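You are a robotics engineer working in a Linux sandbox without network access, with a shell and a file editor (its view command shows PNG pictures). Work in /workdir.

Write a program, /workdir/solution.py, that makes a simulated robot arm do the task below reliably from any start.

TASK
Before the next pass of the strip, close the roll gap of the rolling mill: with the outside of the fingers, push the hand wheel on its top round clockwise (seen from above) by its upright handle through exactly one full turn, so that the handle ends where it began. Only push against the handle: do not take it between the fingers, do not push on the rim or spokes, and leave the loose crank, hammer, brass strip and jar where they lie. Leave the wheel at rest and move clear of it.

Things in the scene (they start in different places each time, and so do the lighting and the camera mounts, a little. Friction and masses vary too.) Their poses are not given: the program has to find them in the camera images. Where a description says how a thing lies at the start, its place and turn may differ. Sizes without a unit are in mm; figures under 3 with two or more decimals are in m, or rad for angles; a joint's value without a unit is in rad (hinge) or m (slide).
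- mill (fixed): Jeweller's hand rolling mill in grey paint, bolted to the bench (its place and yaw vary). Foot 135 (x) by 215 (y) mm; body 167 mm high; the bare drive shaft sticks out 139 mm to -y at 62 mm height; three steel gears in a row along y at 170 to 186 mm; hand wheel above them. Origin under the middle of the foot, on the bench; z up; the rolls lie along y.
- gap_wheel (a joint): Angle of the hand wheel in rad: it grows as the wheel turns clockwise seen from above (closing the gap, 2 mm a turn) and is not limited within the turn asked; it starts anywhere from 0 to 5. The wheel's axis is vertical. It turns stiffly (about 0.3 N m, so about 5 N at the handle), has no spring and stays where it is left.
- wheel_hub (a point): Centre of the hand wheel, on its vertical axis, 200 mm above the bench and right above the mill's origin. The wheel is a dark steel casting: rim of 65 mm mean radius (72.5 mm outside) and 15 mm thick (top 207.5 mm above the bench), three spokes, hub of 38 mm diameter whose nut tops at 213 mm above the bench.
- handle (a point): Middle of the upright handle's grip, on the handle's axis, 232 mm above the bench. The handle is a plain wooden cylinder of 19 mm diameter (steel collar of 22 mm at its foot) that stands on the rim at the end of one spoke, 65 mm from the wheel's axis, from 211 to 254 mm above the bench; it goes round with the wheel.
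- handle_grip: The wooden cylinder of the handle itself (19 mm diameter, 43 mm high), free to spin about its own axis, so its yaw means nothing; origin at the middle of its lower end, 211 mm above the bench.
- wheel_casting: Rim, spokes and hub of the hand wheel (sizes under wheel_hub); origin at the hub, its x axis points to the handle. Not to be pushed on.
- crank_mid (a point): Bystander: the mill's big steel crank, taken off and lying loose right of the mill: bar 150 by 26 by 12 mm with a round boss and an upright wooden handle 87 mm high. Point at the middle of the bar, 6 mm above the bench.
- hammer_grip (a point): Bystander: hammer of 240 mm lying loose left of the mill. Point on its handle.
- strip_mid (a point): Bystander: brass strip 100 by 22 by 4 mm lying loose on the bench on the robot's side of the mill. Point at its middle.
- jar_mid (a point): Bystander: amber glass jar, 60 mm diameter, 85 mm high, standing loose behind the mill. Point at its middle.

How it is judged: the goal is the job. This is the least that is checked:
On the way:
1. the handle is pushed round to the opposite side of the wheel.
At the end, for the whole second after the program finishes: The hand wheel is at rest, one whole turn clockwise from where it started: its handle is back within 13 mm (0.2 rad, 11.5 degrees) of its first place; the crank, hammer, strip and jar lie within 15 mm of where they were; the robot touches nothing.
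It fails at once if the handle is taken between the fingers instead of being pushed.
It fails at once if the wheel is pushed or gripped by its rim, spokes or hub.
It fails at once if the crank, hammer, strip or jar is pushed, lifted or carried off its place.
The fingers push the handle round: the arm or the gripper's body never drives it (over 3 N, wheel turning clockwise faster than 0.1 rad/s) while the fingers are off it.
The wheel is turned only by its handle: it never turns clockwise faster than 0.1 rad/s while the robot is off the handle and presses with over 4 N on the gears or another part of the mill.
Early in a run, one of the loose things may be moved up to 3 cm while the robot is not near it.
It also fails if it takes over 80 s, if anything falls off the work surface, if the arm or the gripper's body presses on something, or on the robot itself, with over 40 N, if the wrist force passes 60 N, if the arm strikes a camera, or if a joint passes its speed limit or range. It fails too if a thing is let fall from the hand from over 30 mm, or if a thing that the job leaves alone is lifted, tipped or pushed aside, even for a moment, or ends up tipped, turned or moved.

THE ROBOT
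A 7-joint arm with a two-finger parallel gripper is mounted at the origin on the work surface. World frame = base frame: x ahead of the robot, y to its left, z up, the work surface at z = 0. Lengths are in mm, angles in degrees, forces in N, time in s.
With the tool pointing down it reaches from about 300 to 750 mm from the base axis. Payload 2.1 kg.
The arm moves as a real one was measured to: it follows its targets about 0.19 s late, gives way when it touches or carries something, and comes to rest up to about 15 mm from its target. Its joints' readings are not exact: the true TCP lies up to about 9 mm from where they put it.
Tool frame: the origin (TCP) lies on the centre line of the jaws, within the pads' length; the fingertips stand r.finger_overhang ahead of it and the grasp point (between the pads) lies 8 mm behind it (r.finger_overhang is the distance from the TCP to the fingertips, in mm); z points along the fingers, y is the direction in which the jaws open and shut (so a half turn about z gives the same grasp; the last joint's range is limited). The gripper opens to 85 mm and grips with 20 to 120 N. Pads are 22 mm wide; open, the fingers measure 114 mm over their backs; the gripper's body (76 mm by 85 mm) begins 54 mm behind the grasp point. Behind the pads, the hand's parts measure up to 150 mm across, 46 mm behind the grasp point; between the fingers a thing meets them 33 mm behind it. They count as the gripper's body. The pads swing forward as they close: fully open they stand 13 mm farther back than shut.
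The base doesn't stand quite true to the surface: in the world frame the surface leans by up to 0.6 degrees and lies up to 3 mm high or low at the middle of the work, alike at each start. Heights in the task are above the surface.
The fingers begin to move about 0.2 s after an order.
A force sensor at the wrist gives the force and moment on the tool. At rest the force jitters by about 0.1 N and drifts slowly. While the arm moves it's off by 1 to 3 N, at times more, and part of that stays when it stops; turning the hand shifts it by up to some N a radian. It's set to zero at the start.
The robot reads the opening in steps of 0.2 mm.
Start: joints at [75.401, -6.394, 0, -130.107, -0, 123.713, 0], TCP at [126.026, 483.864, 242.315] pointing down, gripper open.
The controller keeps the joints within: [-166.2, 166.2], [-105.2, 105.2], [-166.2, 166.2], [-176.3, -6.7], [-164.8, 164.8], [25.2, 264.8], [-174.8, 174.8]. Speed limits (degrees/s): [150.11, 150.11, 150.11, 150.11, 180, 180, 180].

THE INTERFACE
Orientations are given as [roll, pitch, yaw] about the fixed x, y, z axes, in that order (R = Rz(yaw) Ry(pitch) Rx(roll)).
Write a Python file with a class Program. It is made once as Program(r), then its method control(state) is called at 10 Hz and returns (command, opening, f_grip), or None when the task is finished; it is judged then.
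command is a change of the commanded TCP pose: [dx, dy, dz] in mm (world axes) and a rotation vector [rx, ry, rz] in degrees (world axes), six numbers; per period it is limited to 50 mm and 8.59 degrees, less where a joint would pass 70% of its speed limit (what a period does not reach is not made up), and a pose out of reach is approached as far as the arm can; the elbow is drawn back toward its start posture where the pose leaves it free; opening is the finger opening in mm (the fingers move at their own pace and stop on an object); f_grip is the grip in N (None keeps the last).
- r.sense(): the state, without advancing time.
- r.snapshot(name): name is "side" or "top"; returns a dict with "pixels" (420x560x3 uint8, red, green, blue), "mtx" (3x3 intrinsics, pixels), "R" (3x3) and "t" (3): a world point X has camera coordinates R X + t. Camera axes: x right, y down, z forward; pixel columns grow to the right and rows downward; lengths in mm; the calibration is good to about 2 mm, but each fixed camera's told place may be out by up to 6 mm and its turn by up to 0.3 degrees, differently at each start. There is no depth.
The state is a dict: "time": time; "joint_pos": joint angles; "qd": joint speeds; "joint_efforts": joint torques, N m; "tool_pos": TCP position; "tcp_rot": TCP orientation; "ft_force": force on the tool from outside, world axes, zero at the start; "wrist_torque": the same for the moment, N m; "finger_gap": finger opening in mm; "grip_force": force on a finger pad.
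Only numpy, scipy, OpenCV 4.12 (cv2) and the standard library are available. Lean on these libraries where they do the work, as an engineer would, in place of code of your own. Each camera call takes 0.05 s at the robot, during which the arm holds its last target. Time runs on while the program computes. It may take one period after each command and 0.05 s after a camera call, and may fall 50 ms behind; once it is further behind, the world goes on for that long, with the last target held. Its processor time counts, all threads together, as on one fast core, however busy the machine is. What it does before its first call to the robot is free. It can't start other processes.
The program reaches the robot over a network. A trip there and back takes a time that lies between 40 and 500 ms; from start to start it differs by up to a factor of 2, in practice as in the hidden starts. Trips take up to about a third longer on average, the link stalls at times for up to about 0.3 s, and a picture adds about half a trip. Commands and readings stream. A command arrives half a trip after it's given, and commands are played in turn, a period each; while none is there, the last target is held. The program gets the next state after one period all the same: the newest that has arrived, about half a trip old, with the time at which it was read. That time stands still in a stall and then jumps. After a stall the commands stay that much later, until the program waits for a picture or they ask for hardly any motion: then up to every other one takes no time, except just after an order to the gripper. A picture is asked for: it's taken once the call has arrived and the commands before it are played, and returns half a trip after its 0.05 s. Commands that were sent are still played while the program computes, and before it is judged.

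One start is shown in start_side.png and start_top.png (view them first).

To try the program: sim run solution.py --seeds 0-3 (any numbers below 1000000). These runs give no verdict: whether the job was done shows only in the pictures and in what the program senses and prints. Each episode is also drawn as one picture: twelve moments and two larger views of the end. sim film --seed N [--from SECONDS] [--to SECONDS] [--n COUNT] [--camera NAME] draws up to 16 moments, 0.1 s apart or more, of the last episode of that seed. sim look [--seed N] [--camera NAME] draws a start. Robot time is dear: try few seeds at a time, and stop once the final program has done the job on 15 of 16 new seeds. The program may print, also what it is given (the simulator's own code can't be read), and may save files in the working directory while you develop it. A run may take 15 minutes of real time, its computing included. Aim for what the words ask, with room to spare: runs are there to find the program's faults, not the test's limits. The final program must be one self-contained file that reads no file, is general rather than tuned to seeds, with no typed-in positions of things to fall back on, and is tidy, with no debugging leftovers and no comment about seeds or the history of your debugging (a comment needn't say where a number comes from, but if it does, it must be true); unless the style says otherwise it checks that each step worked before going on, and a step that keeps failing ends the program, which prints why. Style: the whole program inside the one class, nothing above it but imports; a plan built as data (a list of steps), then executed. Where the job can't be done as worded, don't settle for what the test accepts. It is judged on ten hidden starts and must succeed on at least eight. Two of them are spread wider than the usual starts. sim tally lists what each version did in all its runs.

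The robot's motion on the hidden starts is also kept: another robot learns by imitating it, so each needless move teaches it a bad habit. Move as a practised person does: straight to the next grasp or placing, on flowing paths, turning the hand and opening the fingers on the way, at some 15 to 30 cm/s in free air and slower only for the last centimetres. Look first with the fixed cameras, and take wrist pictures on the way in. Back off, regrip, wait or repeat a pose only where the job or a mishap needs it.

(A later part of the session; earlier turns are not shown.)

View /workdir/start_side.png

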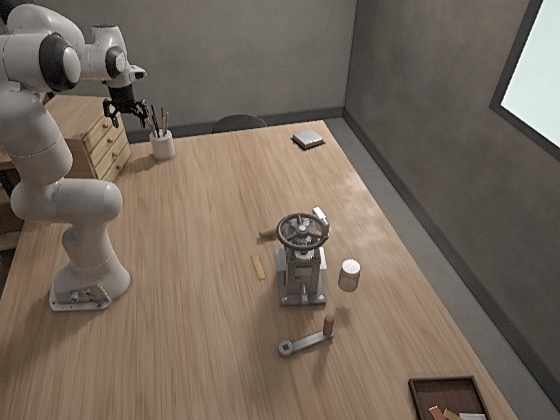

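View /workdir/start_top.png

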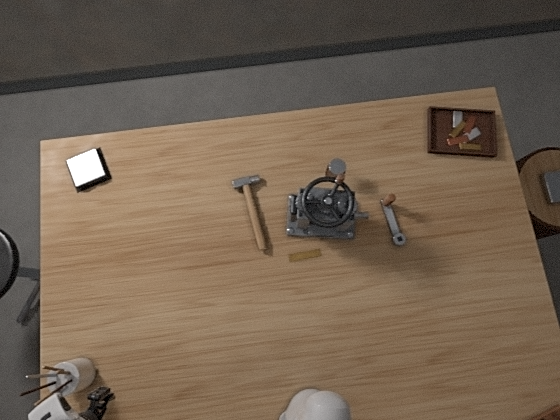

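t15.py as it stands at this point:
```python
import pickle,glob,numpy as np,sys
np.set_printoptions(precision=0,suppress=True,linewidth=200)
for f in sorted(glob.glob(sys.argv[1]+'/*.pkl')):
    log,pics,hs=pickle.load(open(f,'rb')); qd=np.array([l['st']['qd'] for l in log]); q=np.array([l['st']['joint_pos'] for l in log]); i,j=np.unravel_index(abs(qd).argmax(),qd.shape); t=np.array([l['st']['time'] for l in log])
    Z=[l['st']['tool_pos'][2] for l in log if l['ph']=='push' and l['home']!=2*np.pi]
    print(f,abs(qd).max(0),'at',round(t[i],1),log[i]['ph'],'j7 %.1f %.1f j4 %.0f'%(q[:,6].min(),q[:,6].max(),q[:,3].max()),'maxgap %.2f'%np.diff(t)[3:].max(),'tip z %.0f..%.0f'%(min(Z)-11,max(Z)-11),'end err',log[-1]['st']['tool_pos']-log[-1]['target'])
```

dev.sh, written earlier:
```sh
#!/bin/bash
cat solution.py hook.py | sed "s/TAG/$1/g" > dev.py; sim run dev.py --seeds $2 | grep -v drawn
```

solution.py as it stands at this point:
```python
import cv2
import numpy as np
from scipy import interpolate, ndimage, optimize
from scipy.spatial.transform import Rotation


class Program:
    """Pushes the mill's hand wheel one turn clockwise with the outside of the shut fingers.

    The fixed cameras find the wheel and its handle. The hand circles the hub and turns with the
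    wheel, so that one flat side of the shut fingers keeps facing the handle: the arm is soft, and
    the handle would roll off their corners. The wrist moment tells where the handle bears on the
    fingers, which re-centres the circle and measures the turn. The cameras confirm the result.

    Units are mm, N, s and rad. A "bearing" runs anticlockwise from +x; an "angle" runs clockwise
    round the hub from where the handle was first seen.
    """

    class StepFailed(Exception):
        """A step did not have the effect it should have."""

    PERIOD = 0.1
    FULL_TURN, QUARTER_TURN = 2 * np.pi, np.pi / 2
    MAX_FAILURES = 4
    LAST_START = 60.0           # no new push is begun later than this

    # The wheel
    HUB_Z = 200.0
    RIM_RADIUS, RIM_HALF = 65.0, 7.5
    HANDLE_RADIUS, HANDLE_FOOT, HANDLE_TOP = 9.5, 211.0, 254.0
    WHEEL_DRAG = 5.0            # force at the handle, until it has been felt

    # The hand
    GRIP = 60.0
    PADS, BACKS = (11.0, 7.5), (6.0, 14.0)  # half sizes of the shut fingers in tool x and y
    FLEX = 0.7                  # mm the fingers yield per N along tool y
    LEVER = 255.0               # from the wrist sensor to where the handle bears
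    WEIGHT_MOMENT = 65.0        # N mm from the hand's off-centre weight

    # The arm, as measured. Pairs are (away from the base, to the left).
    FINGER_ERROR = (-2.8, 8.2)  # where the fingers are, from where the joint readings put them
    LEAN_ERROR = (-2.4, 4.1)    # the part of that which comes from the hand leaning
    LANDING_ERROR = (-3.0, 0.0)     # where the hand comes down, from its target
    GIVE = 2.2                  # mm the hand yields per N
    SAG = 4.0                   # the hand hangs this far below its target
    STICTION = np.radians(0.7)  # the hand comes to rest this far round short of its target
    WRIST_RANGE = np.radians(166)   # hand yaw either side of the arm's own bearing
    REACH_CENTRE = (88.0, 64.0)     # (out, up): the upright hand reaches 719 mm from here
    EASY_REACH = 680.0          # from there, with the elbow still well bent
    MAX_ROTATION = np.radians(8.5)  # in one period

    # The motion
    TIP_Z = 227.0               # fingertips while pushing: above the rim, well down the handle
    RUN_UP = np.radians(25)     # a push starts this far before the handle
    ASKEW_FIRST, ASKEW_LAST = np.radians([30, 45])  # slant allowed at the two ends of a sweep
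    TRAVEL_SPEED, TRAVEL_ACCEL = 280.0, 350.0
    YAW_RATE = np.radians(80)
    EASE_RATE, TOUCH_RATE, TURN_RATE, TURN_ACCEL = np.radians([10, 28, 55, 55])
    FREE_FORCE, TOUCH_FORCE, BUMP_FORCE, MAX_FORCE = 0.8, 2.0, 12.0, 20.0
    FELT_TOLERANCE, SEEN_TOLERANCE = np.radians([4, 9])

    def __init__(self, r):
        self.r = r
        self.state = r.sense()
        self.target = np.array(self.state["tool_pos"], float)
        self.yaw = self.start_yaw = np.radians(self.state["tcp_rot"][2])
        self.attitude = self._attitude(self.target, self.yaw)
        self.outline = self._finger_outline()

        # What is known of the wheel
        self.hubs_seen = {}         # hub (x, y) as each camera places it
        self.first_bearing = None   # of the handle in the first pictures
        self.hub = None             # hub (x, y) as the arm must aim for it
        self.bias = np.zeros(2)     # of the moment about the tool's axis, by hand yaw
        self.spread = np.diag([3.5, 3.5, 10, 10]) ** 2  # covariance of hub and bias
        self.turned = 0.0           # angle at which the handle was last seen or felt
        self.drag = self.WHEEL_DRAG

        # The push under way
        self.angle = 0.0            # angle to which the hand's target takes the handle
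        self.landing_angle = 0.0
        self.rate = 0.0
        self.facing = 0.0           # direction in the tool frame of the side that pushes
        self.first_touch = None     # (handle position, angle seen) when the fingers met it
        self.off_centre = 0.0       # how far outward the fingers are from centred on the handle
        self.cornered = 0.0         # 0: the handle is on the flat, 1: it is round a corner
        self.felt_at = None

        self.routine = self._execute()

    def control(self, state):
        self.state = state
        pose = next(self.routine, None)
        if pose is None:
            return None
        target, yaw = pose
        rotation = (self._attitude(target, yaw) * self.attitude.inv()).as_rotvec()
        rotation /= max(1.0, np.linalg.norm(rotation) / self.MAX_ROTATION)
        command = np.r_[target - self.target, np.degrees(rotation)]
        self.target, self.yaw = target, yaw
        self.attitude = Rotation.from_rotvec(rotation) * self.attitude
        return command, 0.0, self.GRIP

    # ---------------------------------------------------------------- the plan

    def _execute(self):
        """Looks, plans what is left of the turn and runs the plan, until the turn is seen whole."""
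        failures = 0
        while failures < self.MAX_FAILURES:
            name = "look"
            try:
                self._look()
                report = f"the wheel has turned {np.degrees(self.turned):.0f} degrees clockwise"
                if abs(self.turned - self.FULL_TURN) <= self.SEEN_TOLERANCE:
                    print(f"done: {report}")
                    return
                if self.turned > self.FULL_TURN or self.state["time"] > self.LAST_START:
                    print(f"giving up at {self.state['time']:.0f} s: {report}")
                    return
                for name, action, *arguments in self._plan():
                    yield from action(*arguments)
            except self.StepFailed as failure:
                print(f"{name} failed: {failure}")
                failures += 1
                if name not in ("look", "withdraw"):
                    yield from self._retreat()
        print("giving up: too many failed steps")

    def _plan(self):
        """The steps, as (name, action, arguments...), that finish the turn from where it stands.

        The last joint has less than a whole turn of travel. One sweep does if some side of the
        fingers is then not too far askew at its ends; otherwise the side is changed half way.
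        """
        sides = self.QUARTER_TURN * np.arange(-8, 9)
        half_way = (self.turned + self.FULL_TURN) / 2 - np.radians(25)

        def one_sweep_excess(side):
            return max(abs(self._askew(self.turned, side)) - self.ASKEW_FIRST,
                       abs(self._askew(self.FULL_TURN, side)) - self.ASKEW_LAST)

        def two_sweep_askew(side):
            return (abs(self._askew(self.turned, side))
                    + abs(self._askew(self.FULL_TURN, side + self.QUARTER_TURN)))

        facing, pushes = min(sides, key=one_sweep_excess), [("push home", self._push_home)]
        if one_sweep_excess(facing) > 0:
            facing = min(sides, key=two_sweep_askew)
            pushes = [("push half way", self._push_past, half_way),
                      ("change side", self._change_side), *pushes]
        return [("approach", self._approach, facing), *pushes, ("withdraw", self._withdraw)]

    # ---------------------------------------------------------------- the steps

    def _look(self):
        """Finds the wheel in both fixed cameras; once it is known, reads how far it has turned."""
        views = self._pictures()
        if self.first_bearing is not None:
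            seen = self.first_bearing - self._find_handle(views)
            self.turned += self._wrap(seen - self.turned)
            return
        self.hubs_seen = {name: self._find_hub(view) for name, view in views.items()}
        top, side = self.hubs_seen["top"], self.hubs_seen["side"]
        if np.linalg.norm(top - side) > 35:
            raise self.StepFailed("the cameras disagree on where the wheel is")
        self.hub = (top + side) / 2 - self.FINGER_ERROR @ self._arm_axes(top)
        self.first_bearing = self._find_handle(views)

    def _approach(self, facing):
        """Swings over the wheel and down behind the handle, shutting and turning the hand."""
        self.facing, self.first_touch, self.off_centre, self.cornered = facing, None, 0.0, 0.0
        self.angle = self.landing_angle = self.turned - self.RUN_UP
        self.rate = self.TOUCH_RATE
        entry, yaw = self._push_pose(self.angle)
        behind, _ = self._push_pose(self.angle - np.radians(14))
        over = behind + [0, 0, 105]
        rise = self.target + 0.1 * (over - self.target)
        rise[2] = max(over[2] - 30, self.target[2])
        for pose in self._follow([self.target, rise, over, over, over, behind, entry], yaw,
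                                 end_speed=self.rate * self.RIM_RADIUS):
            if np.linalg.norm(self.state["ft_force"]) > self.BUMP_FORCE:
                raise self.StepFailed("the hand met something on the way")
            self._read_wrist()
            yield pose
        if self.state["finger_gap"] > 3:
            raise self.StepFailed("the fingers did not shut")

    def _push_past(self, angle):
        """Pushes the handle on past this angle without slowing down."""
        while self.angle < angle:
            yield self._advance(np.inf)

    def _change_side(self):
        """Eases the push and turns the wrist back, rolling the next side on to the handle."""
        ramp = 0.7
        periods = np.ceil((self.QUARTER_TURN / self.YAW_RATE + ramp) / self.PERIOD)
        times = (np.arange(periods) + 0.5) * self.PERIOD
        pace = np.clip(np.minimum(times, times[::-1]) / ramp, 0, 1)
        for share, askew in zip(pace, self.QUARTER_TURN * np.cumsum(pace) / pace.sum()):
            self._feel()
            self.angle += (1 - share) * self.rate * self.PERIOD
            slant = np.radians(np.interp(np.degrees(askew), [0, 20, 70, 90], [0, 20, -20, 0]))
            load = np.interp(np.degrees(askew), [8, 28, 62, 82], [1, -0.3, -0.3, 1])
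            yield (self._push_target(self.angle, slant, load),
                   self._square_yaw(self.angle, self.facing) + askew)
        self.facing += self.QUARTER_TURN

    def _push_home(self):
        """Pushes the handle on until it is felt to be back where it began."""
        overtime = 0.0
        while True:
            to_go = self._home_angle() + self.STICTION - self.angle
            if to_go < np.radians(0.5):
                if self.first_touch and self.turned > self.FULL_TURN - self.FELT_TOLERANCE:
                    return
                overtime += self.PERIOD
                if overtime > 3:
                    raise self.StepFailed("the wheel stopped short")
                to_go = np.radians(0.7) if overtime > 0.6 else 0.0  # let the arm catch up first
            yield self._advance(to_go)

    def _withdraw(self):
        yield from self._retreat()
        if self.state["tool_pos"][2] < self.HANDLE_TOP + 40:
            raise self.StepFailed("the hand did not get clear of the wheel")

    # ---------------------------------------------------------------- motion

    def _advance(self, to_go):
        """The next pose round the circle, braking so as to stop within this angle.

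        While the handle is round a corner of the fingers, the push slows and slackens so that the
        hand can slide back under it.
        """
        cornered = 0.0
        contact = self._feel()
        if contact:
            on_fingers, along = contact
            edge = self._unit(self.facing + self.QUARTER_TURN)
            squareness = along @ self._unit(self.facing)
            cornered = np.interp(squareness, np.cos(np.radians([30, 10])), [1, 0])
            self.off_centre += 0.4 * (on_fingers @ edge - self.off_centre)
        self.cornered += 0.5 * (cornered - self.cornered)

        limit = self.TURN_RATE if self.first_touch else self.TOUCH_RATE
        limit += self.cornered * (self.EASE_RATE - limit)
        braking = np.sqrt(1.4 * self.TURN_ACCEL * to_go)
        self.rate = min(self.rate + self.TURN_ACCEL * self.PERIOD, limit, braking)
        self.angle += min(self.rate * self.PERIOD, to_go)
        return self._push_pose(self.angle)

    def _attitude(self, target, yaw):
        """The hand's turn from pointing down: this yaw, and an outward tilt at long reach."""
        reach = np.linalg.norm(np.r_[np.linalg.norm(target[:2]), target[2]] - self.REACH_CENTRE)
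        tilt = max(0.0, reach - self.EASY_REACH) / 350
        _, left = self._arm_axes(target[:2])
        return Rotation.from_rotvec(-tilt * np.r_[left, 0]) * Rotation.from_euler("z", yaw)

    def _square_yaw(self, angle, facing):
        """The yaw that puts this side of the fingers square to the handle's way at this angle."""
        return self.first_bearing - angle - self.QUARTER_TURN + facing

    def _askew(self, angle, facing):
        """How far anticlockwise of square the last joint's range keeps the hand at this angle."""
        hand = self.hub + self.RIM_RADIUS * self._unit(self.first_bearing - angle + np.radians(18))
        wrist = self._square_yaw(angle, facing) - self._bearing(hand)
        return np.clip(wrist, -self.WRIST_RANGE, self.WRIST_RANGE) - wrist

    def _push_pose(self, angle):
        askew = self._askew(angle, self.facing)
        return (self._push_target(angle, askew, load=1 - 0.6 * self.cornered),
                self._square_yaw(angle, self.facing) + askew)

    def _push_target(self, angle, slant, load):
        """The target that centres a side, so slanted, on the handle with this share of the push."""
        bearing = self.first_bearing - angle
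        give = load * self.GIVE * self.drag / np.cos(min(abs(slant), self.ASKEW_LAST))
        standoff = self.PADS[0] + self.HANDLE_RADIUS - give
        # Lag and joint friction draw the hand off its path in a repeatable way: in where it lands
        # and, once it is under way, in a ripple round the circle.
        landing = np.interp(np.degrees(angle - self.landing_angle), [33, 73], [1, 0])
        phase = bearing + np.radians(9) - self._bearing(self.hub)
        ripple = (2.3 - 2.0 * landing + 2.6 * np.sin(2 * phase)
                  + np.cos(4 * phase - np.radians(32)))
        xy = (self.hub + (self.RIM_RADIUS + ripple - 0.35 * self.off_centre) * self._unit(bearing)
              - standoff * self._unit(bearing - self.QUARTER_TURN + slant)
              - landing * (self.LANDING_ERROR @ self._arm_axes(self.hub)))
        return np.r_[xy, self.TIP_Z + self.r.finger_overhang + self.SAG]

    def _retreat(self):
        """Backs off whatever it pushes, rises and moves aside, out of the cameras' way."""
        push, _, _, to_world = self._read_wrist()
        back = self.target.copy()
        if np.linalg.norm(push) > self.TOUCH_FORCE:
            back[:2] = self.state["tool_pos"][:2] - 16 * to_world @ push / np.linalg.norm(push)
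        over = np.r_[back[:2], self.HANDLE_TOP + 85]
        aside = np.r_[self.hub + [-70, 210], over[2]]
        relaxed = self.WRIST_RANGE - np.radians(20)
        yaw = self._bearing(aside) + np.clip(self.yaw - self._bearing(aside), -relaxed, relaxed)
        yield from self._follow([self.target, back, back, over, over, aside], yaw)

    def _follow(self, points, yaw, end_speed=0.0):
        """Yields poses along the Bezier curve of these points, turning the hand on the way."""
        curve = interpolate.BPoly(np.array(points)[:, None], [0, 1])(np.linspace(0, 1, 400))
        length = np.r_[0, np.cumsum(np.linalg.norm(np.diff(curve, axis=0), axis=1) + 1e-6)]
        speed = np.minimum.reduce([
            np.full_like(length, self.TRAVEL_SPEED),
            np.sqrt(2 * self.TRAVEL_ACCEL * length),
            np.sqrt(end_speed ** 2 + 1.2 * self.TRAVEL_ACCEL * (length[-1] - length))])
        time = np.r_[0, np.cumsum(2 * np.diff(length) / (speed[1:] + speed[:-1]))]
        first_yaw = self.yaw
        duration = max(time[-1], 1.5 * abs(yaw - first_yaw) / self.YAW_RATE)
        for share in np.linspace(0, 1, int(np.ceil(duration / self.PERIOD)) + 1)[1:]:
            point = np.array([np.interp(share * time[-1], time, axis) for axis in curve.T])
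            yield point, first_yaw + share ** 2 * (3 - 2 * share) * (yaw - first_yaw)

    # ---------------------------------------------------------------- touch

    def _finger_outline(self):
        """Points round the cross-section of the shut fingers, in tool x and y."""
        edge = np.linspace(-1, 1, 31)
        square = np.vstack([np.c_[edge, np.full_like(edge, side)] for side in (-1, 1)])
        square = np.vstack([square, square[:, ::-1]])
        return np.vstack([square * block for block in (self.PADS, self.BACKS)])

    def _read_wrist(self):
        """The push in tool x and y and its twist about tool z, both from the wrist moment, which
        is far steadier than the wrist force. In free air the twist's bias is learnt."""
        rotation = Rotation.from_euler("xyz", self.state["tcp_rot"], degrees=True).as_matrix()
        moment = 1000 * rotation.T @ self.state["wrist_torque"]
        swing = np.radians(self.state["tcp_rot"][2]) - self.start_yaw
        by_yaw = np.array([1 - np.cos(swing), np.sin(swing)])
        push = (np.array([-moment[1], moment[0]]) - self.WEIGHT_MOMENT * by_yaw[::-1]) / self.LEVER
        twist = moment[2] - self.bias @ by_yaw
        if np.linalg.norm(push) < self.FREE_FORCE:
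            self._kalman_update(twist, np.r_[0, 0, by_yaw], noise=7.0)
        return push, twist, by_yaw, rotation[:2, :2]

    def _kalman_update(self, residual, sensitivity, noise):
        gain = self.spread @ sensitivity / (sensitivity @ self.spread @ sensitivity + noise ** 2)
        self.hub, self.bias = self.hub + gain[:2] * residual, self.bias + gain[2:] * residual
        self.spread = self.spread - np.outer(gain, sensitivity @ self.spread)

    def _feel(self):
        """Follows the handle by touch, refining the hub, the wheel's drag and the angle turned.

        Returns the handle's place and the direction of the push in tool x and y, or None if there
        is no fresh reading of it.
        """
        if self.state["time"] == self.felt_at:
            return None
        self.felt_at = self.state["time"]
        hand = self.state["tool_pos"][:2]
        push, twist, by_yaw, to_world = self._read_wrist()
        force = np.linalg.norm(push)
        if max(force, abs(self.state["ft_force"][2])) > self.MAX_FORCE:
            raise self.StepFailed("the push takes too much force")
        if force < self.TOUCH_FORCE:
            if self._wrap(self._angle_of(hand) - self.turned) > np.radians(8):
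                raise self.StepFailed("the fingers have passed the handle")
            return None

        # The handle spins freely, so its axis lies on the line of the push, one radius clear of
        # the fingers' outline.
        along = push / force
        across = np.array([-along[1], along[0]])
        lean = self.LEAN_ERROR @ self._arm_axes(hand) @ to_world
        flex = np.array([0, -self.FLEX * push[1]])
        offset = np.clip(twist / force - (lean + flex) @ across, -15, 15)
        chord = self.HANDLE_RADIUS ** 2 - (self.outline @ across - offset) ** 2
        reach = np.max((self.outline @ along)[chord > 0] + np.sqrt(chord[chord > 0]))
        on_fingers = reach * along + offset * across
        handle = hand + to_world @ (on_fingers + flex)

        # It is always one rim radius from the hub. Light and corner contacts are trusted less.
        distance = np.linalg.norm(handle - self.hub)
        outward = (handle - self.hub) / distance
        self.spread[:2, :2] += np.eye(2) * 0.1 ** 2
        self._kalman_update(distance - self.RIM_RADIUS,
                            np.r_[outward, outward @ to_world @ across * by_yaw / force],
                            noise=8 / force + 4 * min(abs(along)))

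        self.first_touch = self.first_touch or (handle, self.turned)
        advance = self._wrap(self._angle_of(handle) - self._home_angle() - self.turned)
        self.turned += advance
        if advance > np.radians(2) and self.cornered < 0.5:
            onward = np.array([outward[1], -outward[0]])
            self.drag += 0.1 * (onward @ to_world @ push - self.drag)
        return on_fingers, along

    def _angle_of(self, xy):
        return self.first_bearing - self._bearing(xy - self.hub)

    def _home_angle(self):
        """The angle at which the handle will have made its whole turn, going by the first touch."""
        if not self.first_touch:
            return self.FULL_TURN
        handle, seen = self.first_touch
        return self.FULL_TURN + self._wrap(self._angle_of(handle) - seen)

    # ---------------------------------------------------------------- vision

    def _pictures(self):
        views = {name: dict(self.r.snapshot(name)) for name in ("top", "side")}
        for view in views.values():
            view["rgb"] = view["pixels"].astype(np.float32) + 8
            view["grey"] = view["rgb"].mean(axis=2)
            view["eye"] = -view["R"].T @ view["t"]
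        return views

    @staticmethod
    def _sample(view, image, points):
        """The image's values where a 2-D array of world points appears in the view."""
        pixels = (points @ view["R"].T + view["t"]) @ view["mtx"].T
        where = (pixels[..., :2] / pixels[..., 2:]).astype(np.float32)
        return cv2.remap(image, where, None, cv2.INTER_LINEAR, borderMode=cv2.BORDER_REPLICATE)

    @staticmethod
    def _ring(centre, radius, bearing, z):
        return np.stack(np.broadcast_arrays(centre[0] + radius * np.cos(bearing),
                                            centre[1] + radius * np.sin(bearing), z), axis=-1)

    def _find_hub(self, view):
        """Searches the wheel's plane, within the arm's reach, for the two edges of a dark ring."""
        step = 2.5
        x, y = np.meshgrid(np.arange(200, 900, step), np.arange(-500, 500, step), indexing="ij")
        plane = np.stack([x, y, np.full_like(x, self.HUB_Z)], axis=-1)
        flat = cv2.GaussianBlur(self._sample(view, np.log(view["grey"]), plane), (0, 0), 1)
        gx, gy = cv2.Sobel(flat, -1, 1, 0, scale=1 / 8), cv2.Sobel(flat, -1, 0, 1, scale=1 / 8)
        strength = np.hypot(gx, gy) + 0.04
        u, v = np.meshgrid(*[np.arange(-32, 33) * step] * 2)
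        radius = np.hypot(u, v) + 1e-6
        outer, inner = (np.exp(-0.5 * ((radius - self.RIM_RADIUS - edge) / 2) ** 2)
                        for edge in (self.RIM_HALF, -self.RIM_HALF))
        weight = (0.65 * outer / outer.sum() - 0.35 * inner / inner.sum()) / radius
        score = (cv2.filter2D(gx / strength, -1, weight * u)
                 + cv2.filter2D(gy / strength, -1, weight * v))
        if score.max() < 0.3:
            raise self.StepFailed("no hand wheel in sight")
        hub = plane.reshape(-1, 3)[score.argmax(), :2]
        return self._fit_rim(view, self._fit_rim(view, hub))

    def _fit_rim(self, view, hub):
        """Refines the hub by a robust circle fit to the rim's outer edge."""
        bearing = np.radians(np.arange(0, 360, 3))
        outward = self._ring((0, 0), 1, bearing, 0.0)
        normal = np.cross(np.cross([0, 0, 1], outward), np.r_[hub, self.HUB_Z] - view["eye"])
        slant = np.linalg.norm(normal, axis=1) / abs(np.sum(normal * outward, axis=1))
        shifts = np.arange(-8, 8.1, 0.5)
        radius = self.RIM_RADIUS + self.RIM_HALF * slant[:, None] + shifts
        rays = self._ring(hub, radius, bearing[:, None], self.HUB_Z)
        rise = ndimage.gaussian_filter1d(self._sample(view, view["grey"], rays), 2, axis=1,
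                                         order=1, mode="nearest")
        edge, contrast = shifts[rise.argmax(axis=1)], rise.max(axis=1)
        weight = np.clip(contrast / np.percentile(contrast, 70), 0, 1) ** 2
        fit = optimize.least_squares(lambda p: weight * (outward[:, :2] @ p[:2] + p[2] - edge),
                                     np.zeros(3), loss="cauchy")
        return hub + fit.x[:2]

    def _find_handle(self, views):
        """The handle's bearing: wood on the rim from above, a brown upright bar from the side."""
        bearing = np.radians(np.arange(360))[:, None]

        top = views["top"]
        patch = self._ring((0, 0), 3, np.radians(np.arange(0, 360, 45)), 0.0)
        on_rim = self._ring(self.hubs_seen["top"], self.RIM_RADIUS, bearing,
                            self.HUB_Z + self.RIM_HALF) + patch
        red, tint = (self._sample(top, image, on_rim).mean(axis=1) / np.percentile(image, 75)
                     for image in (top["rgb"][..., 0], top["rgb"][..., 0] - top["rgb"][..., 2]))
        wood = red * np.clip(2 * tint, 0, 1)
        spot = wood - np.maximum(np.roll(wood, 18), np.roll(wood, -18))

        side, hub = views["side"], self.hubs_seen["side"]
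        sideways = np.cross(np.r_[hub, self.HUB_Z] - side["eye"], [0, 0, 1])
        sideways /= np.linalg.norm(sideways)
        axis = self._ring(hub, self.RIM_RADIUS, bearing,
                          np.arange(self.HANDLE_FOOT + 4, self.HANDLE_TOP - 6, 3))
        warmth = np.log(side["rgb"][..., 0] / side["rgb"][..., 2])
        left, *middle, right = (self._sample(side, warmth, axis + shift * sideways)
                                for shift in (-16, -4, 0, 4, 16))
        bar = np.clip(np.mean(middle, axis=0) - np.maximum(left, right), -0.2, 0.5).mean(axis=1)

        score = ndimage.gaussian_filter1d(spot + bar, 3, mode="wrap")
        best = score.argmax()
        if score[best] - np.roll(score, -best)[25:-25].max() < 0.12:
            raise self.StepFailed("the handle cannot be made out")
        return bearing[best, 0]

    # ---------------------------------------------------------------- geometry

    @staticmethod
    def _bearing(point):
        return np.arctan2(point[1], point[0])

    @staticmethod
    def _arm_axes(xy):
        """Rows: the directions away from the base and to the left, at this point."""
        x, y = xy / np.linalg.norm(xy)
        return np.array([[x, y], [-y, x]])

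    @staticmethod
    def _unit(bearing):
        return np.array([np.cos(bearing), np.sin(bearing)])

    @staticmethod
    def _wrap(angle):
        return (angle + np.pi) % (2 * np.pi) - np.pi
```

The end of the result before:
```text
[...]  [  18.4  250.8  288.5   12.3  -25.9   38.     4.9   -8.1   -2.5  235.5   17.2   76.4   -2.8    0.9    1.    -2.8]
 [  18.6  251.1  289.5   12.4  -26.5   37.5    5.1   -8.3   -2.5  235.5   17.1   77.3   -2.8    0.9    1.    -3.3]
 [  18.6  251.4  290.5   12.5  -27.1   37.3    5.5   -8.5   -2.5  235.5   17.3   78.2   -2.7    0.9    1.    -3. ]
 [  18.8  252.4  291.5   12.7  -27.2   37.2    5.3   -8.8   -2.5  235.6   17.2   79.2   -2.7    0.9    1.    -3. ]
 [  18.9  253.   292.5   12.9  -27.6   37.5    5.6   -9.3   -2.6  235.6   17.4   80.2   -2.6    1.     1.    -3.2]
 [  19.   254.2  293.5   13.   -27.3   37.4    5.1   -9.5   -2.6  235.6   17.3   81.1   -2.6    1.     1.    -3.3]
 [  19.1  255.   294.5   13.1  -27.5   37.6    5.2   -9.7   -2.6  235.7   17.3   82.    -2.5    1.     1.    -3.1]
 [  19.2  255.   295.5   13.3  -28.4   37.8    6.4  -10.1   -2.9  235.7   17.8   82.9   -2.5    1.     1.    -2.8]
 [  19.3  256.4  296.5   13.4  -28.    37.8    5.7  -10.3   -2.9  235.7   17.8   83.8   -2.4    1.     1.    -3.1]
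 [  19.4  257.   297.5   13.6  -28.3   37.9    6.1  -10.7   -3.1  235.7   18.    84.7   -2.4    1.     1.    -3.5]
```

```bash
cd /workdir && cp solution.py v5.py && python3 - <<'E'
s=open('solution.py').read()
def rep(a,b):
    global s
    assert s.count(a)==1,a
    s=s.replace(a,b)
i=s.index("    def _advance(self, to_go):"); j=s.index("    def _attitude(")
s=s[:i]+'''    def _advance(self, to_go):
        """The next pose round the circle, braking so as to stop within this angle.

        While the handle is round a corner of the fingers, the push slows and slackens, and the
        target falls back level with the handle so that the hand can slide in behind it again.
        """
        contact = self._feel()
        if contact:
            on_fingers, along = contact
            edge = self._unit(self.facing + self.QUARTER_TURN)
            squareness = along @ self._unit(self.facing)
            cornered = np.interp(squareness, np.cos(np.radians([30, 10])), [1, 0])
            self.cornered += 0.5 * (cornered - self.cornered)
            self.off_centre += 0.4 * (on_fingers @ edge - self.off_centre)
        elif self.fresh:
            self.cornered *= 0.5
        self._check_headway()

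        limit = (1 - self.cornered) * (self.TURN_RATE if self.first_touch else self.TOUCH_RATE)
        braking = np.sqrt(1.4 * self.TURN_ACCEL * to_go)
        self.rate = min(self.rate + self.TURN_ACCEL * self.PERIOD, limit, braking)
        lead = max(0.0, self.angle - self.turned - self._home_angle() + self.FULL_TURN)
        self.angle += min(self.rate * self.PERIOD, to_go) - 0.15 * self.cornered ** 2 * lead
        return self._push_pose(self.angle)

    def _check_headway(self):
        turned, since = self.headway
        if self.turned > turned + np.radians(10):
            self.headway = self.turned, self.state["time"]
        elif self.state["time"] > since + 5:
            raise self.StepFailed("the wheel makes no headway")

'''+s[j:]
rep("load=1 - 0.6 * self.cornered","load=1 - self.cornered")
rep("EASE_RATE, TOUCH_RATE, TURN_RATE, TURN_ACCEL = np.radians([10, 28, 55, 55])","TOUCH_RATE, TURN_RATE, TURN_ACCEL = np.radians([28, 55, 55])")
rep("        self.felt_at = None\n","        self.headway = None         # (angle turned, time) when the wheel last moved on\n")
rep("""        self.state = r.sense()
""","""        self.state = r.sense()
        self.fresh = True           # whether the state is newer than the last one
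""")
rep("""        self.state = state
""","""        self.state, self.fresh = state, state["time"] > self.state["time"]
""")
rep("""        if self.state["time"] == self.felt_at:
            return None
        self.felt_at = self.state["time"]
""","""        if not self.fresh:
            return None
""")
rep("""            raise self.StepFailed("the fingers did not shut")
""","""            raise self.StepFailed("the fingers did not shut")
        self.headway = self.turned, self.state["time"]
""")
rep("""                if overtime > 3:
                    raise self.StepFailed("the wheel stopped short")
""","")
open('solution.py','w').write(s)
E
awk 'length>100{print FILENAME": "FNR}' solution.py; ./dev.sh g 208,101 2>&1 ; python3 t15.py runs/g; python3 an.py runs/g
```

View /workdir/m.png

```text
seed 208: ran (19.02 s)
  peaks (forces smoothed over 0.04 s; joint_speed as a share of its limit): {'wrist_N': 6.06, 'joint_speed': 0.42}
  printed:
    hub [711. 130.] steps 3 bearing 107 facing 180 askew -16..12
    push end felt 356.6 t 14.9 hub shift [ 1.6 -7.2] bias [1. 0.] drag 5.0
    done: the wheel has turned 357 degrees clockwise
seed 101: ran (23.22 s)
  peaks (forces smoothed over 0.04 s; joint_speed as a share of its limit): {'wrist_N': 8.36, 'joint_speed': 0.42}
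  printed:
    hub [697.  23.] steps 5 bearing 300 facing -90 askew 0..0
    push end felt 356.8 t 18.9 hub shift [ 2.4 -5. ] bias [-18. -17.] drag 5.0
    done: the wheel has turned 357 degrees clockwise
2 run
runs/g/693_32.pkl [36. 42. 18. 60. 16. 22. 70.] at 10.1 push j7 -148.0 150.3 j4 -62 maxgap 0.32 tip z 223..225 end err [ 10. -11.  -4.]
runs/g/699_134.pkl [27. 32. 18. 38. 14. 26. 76.] at 2.8 in j7 -168.1 162.7 j4 -62 maxgap 0.28 tip z 226..228 end err [ -3. -28.  -6.]
```

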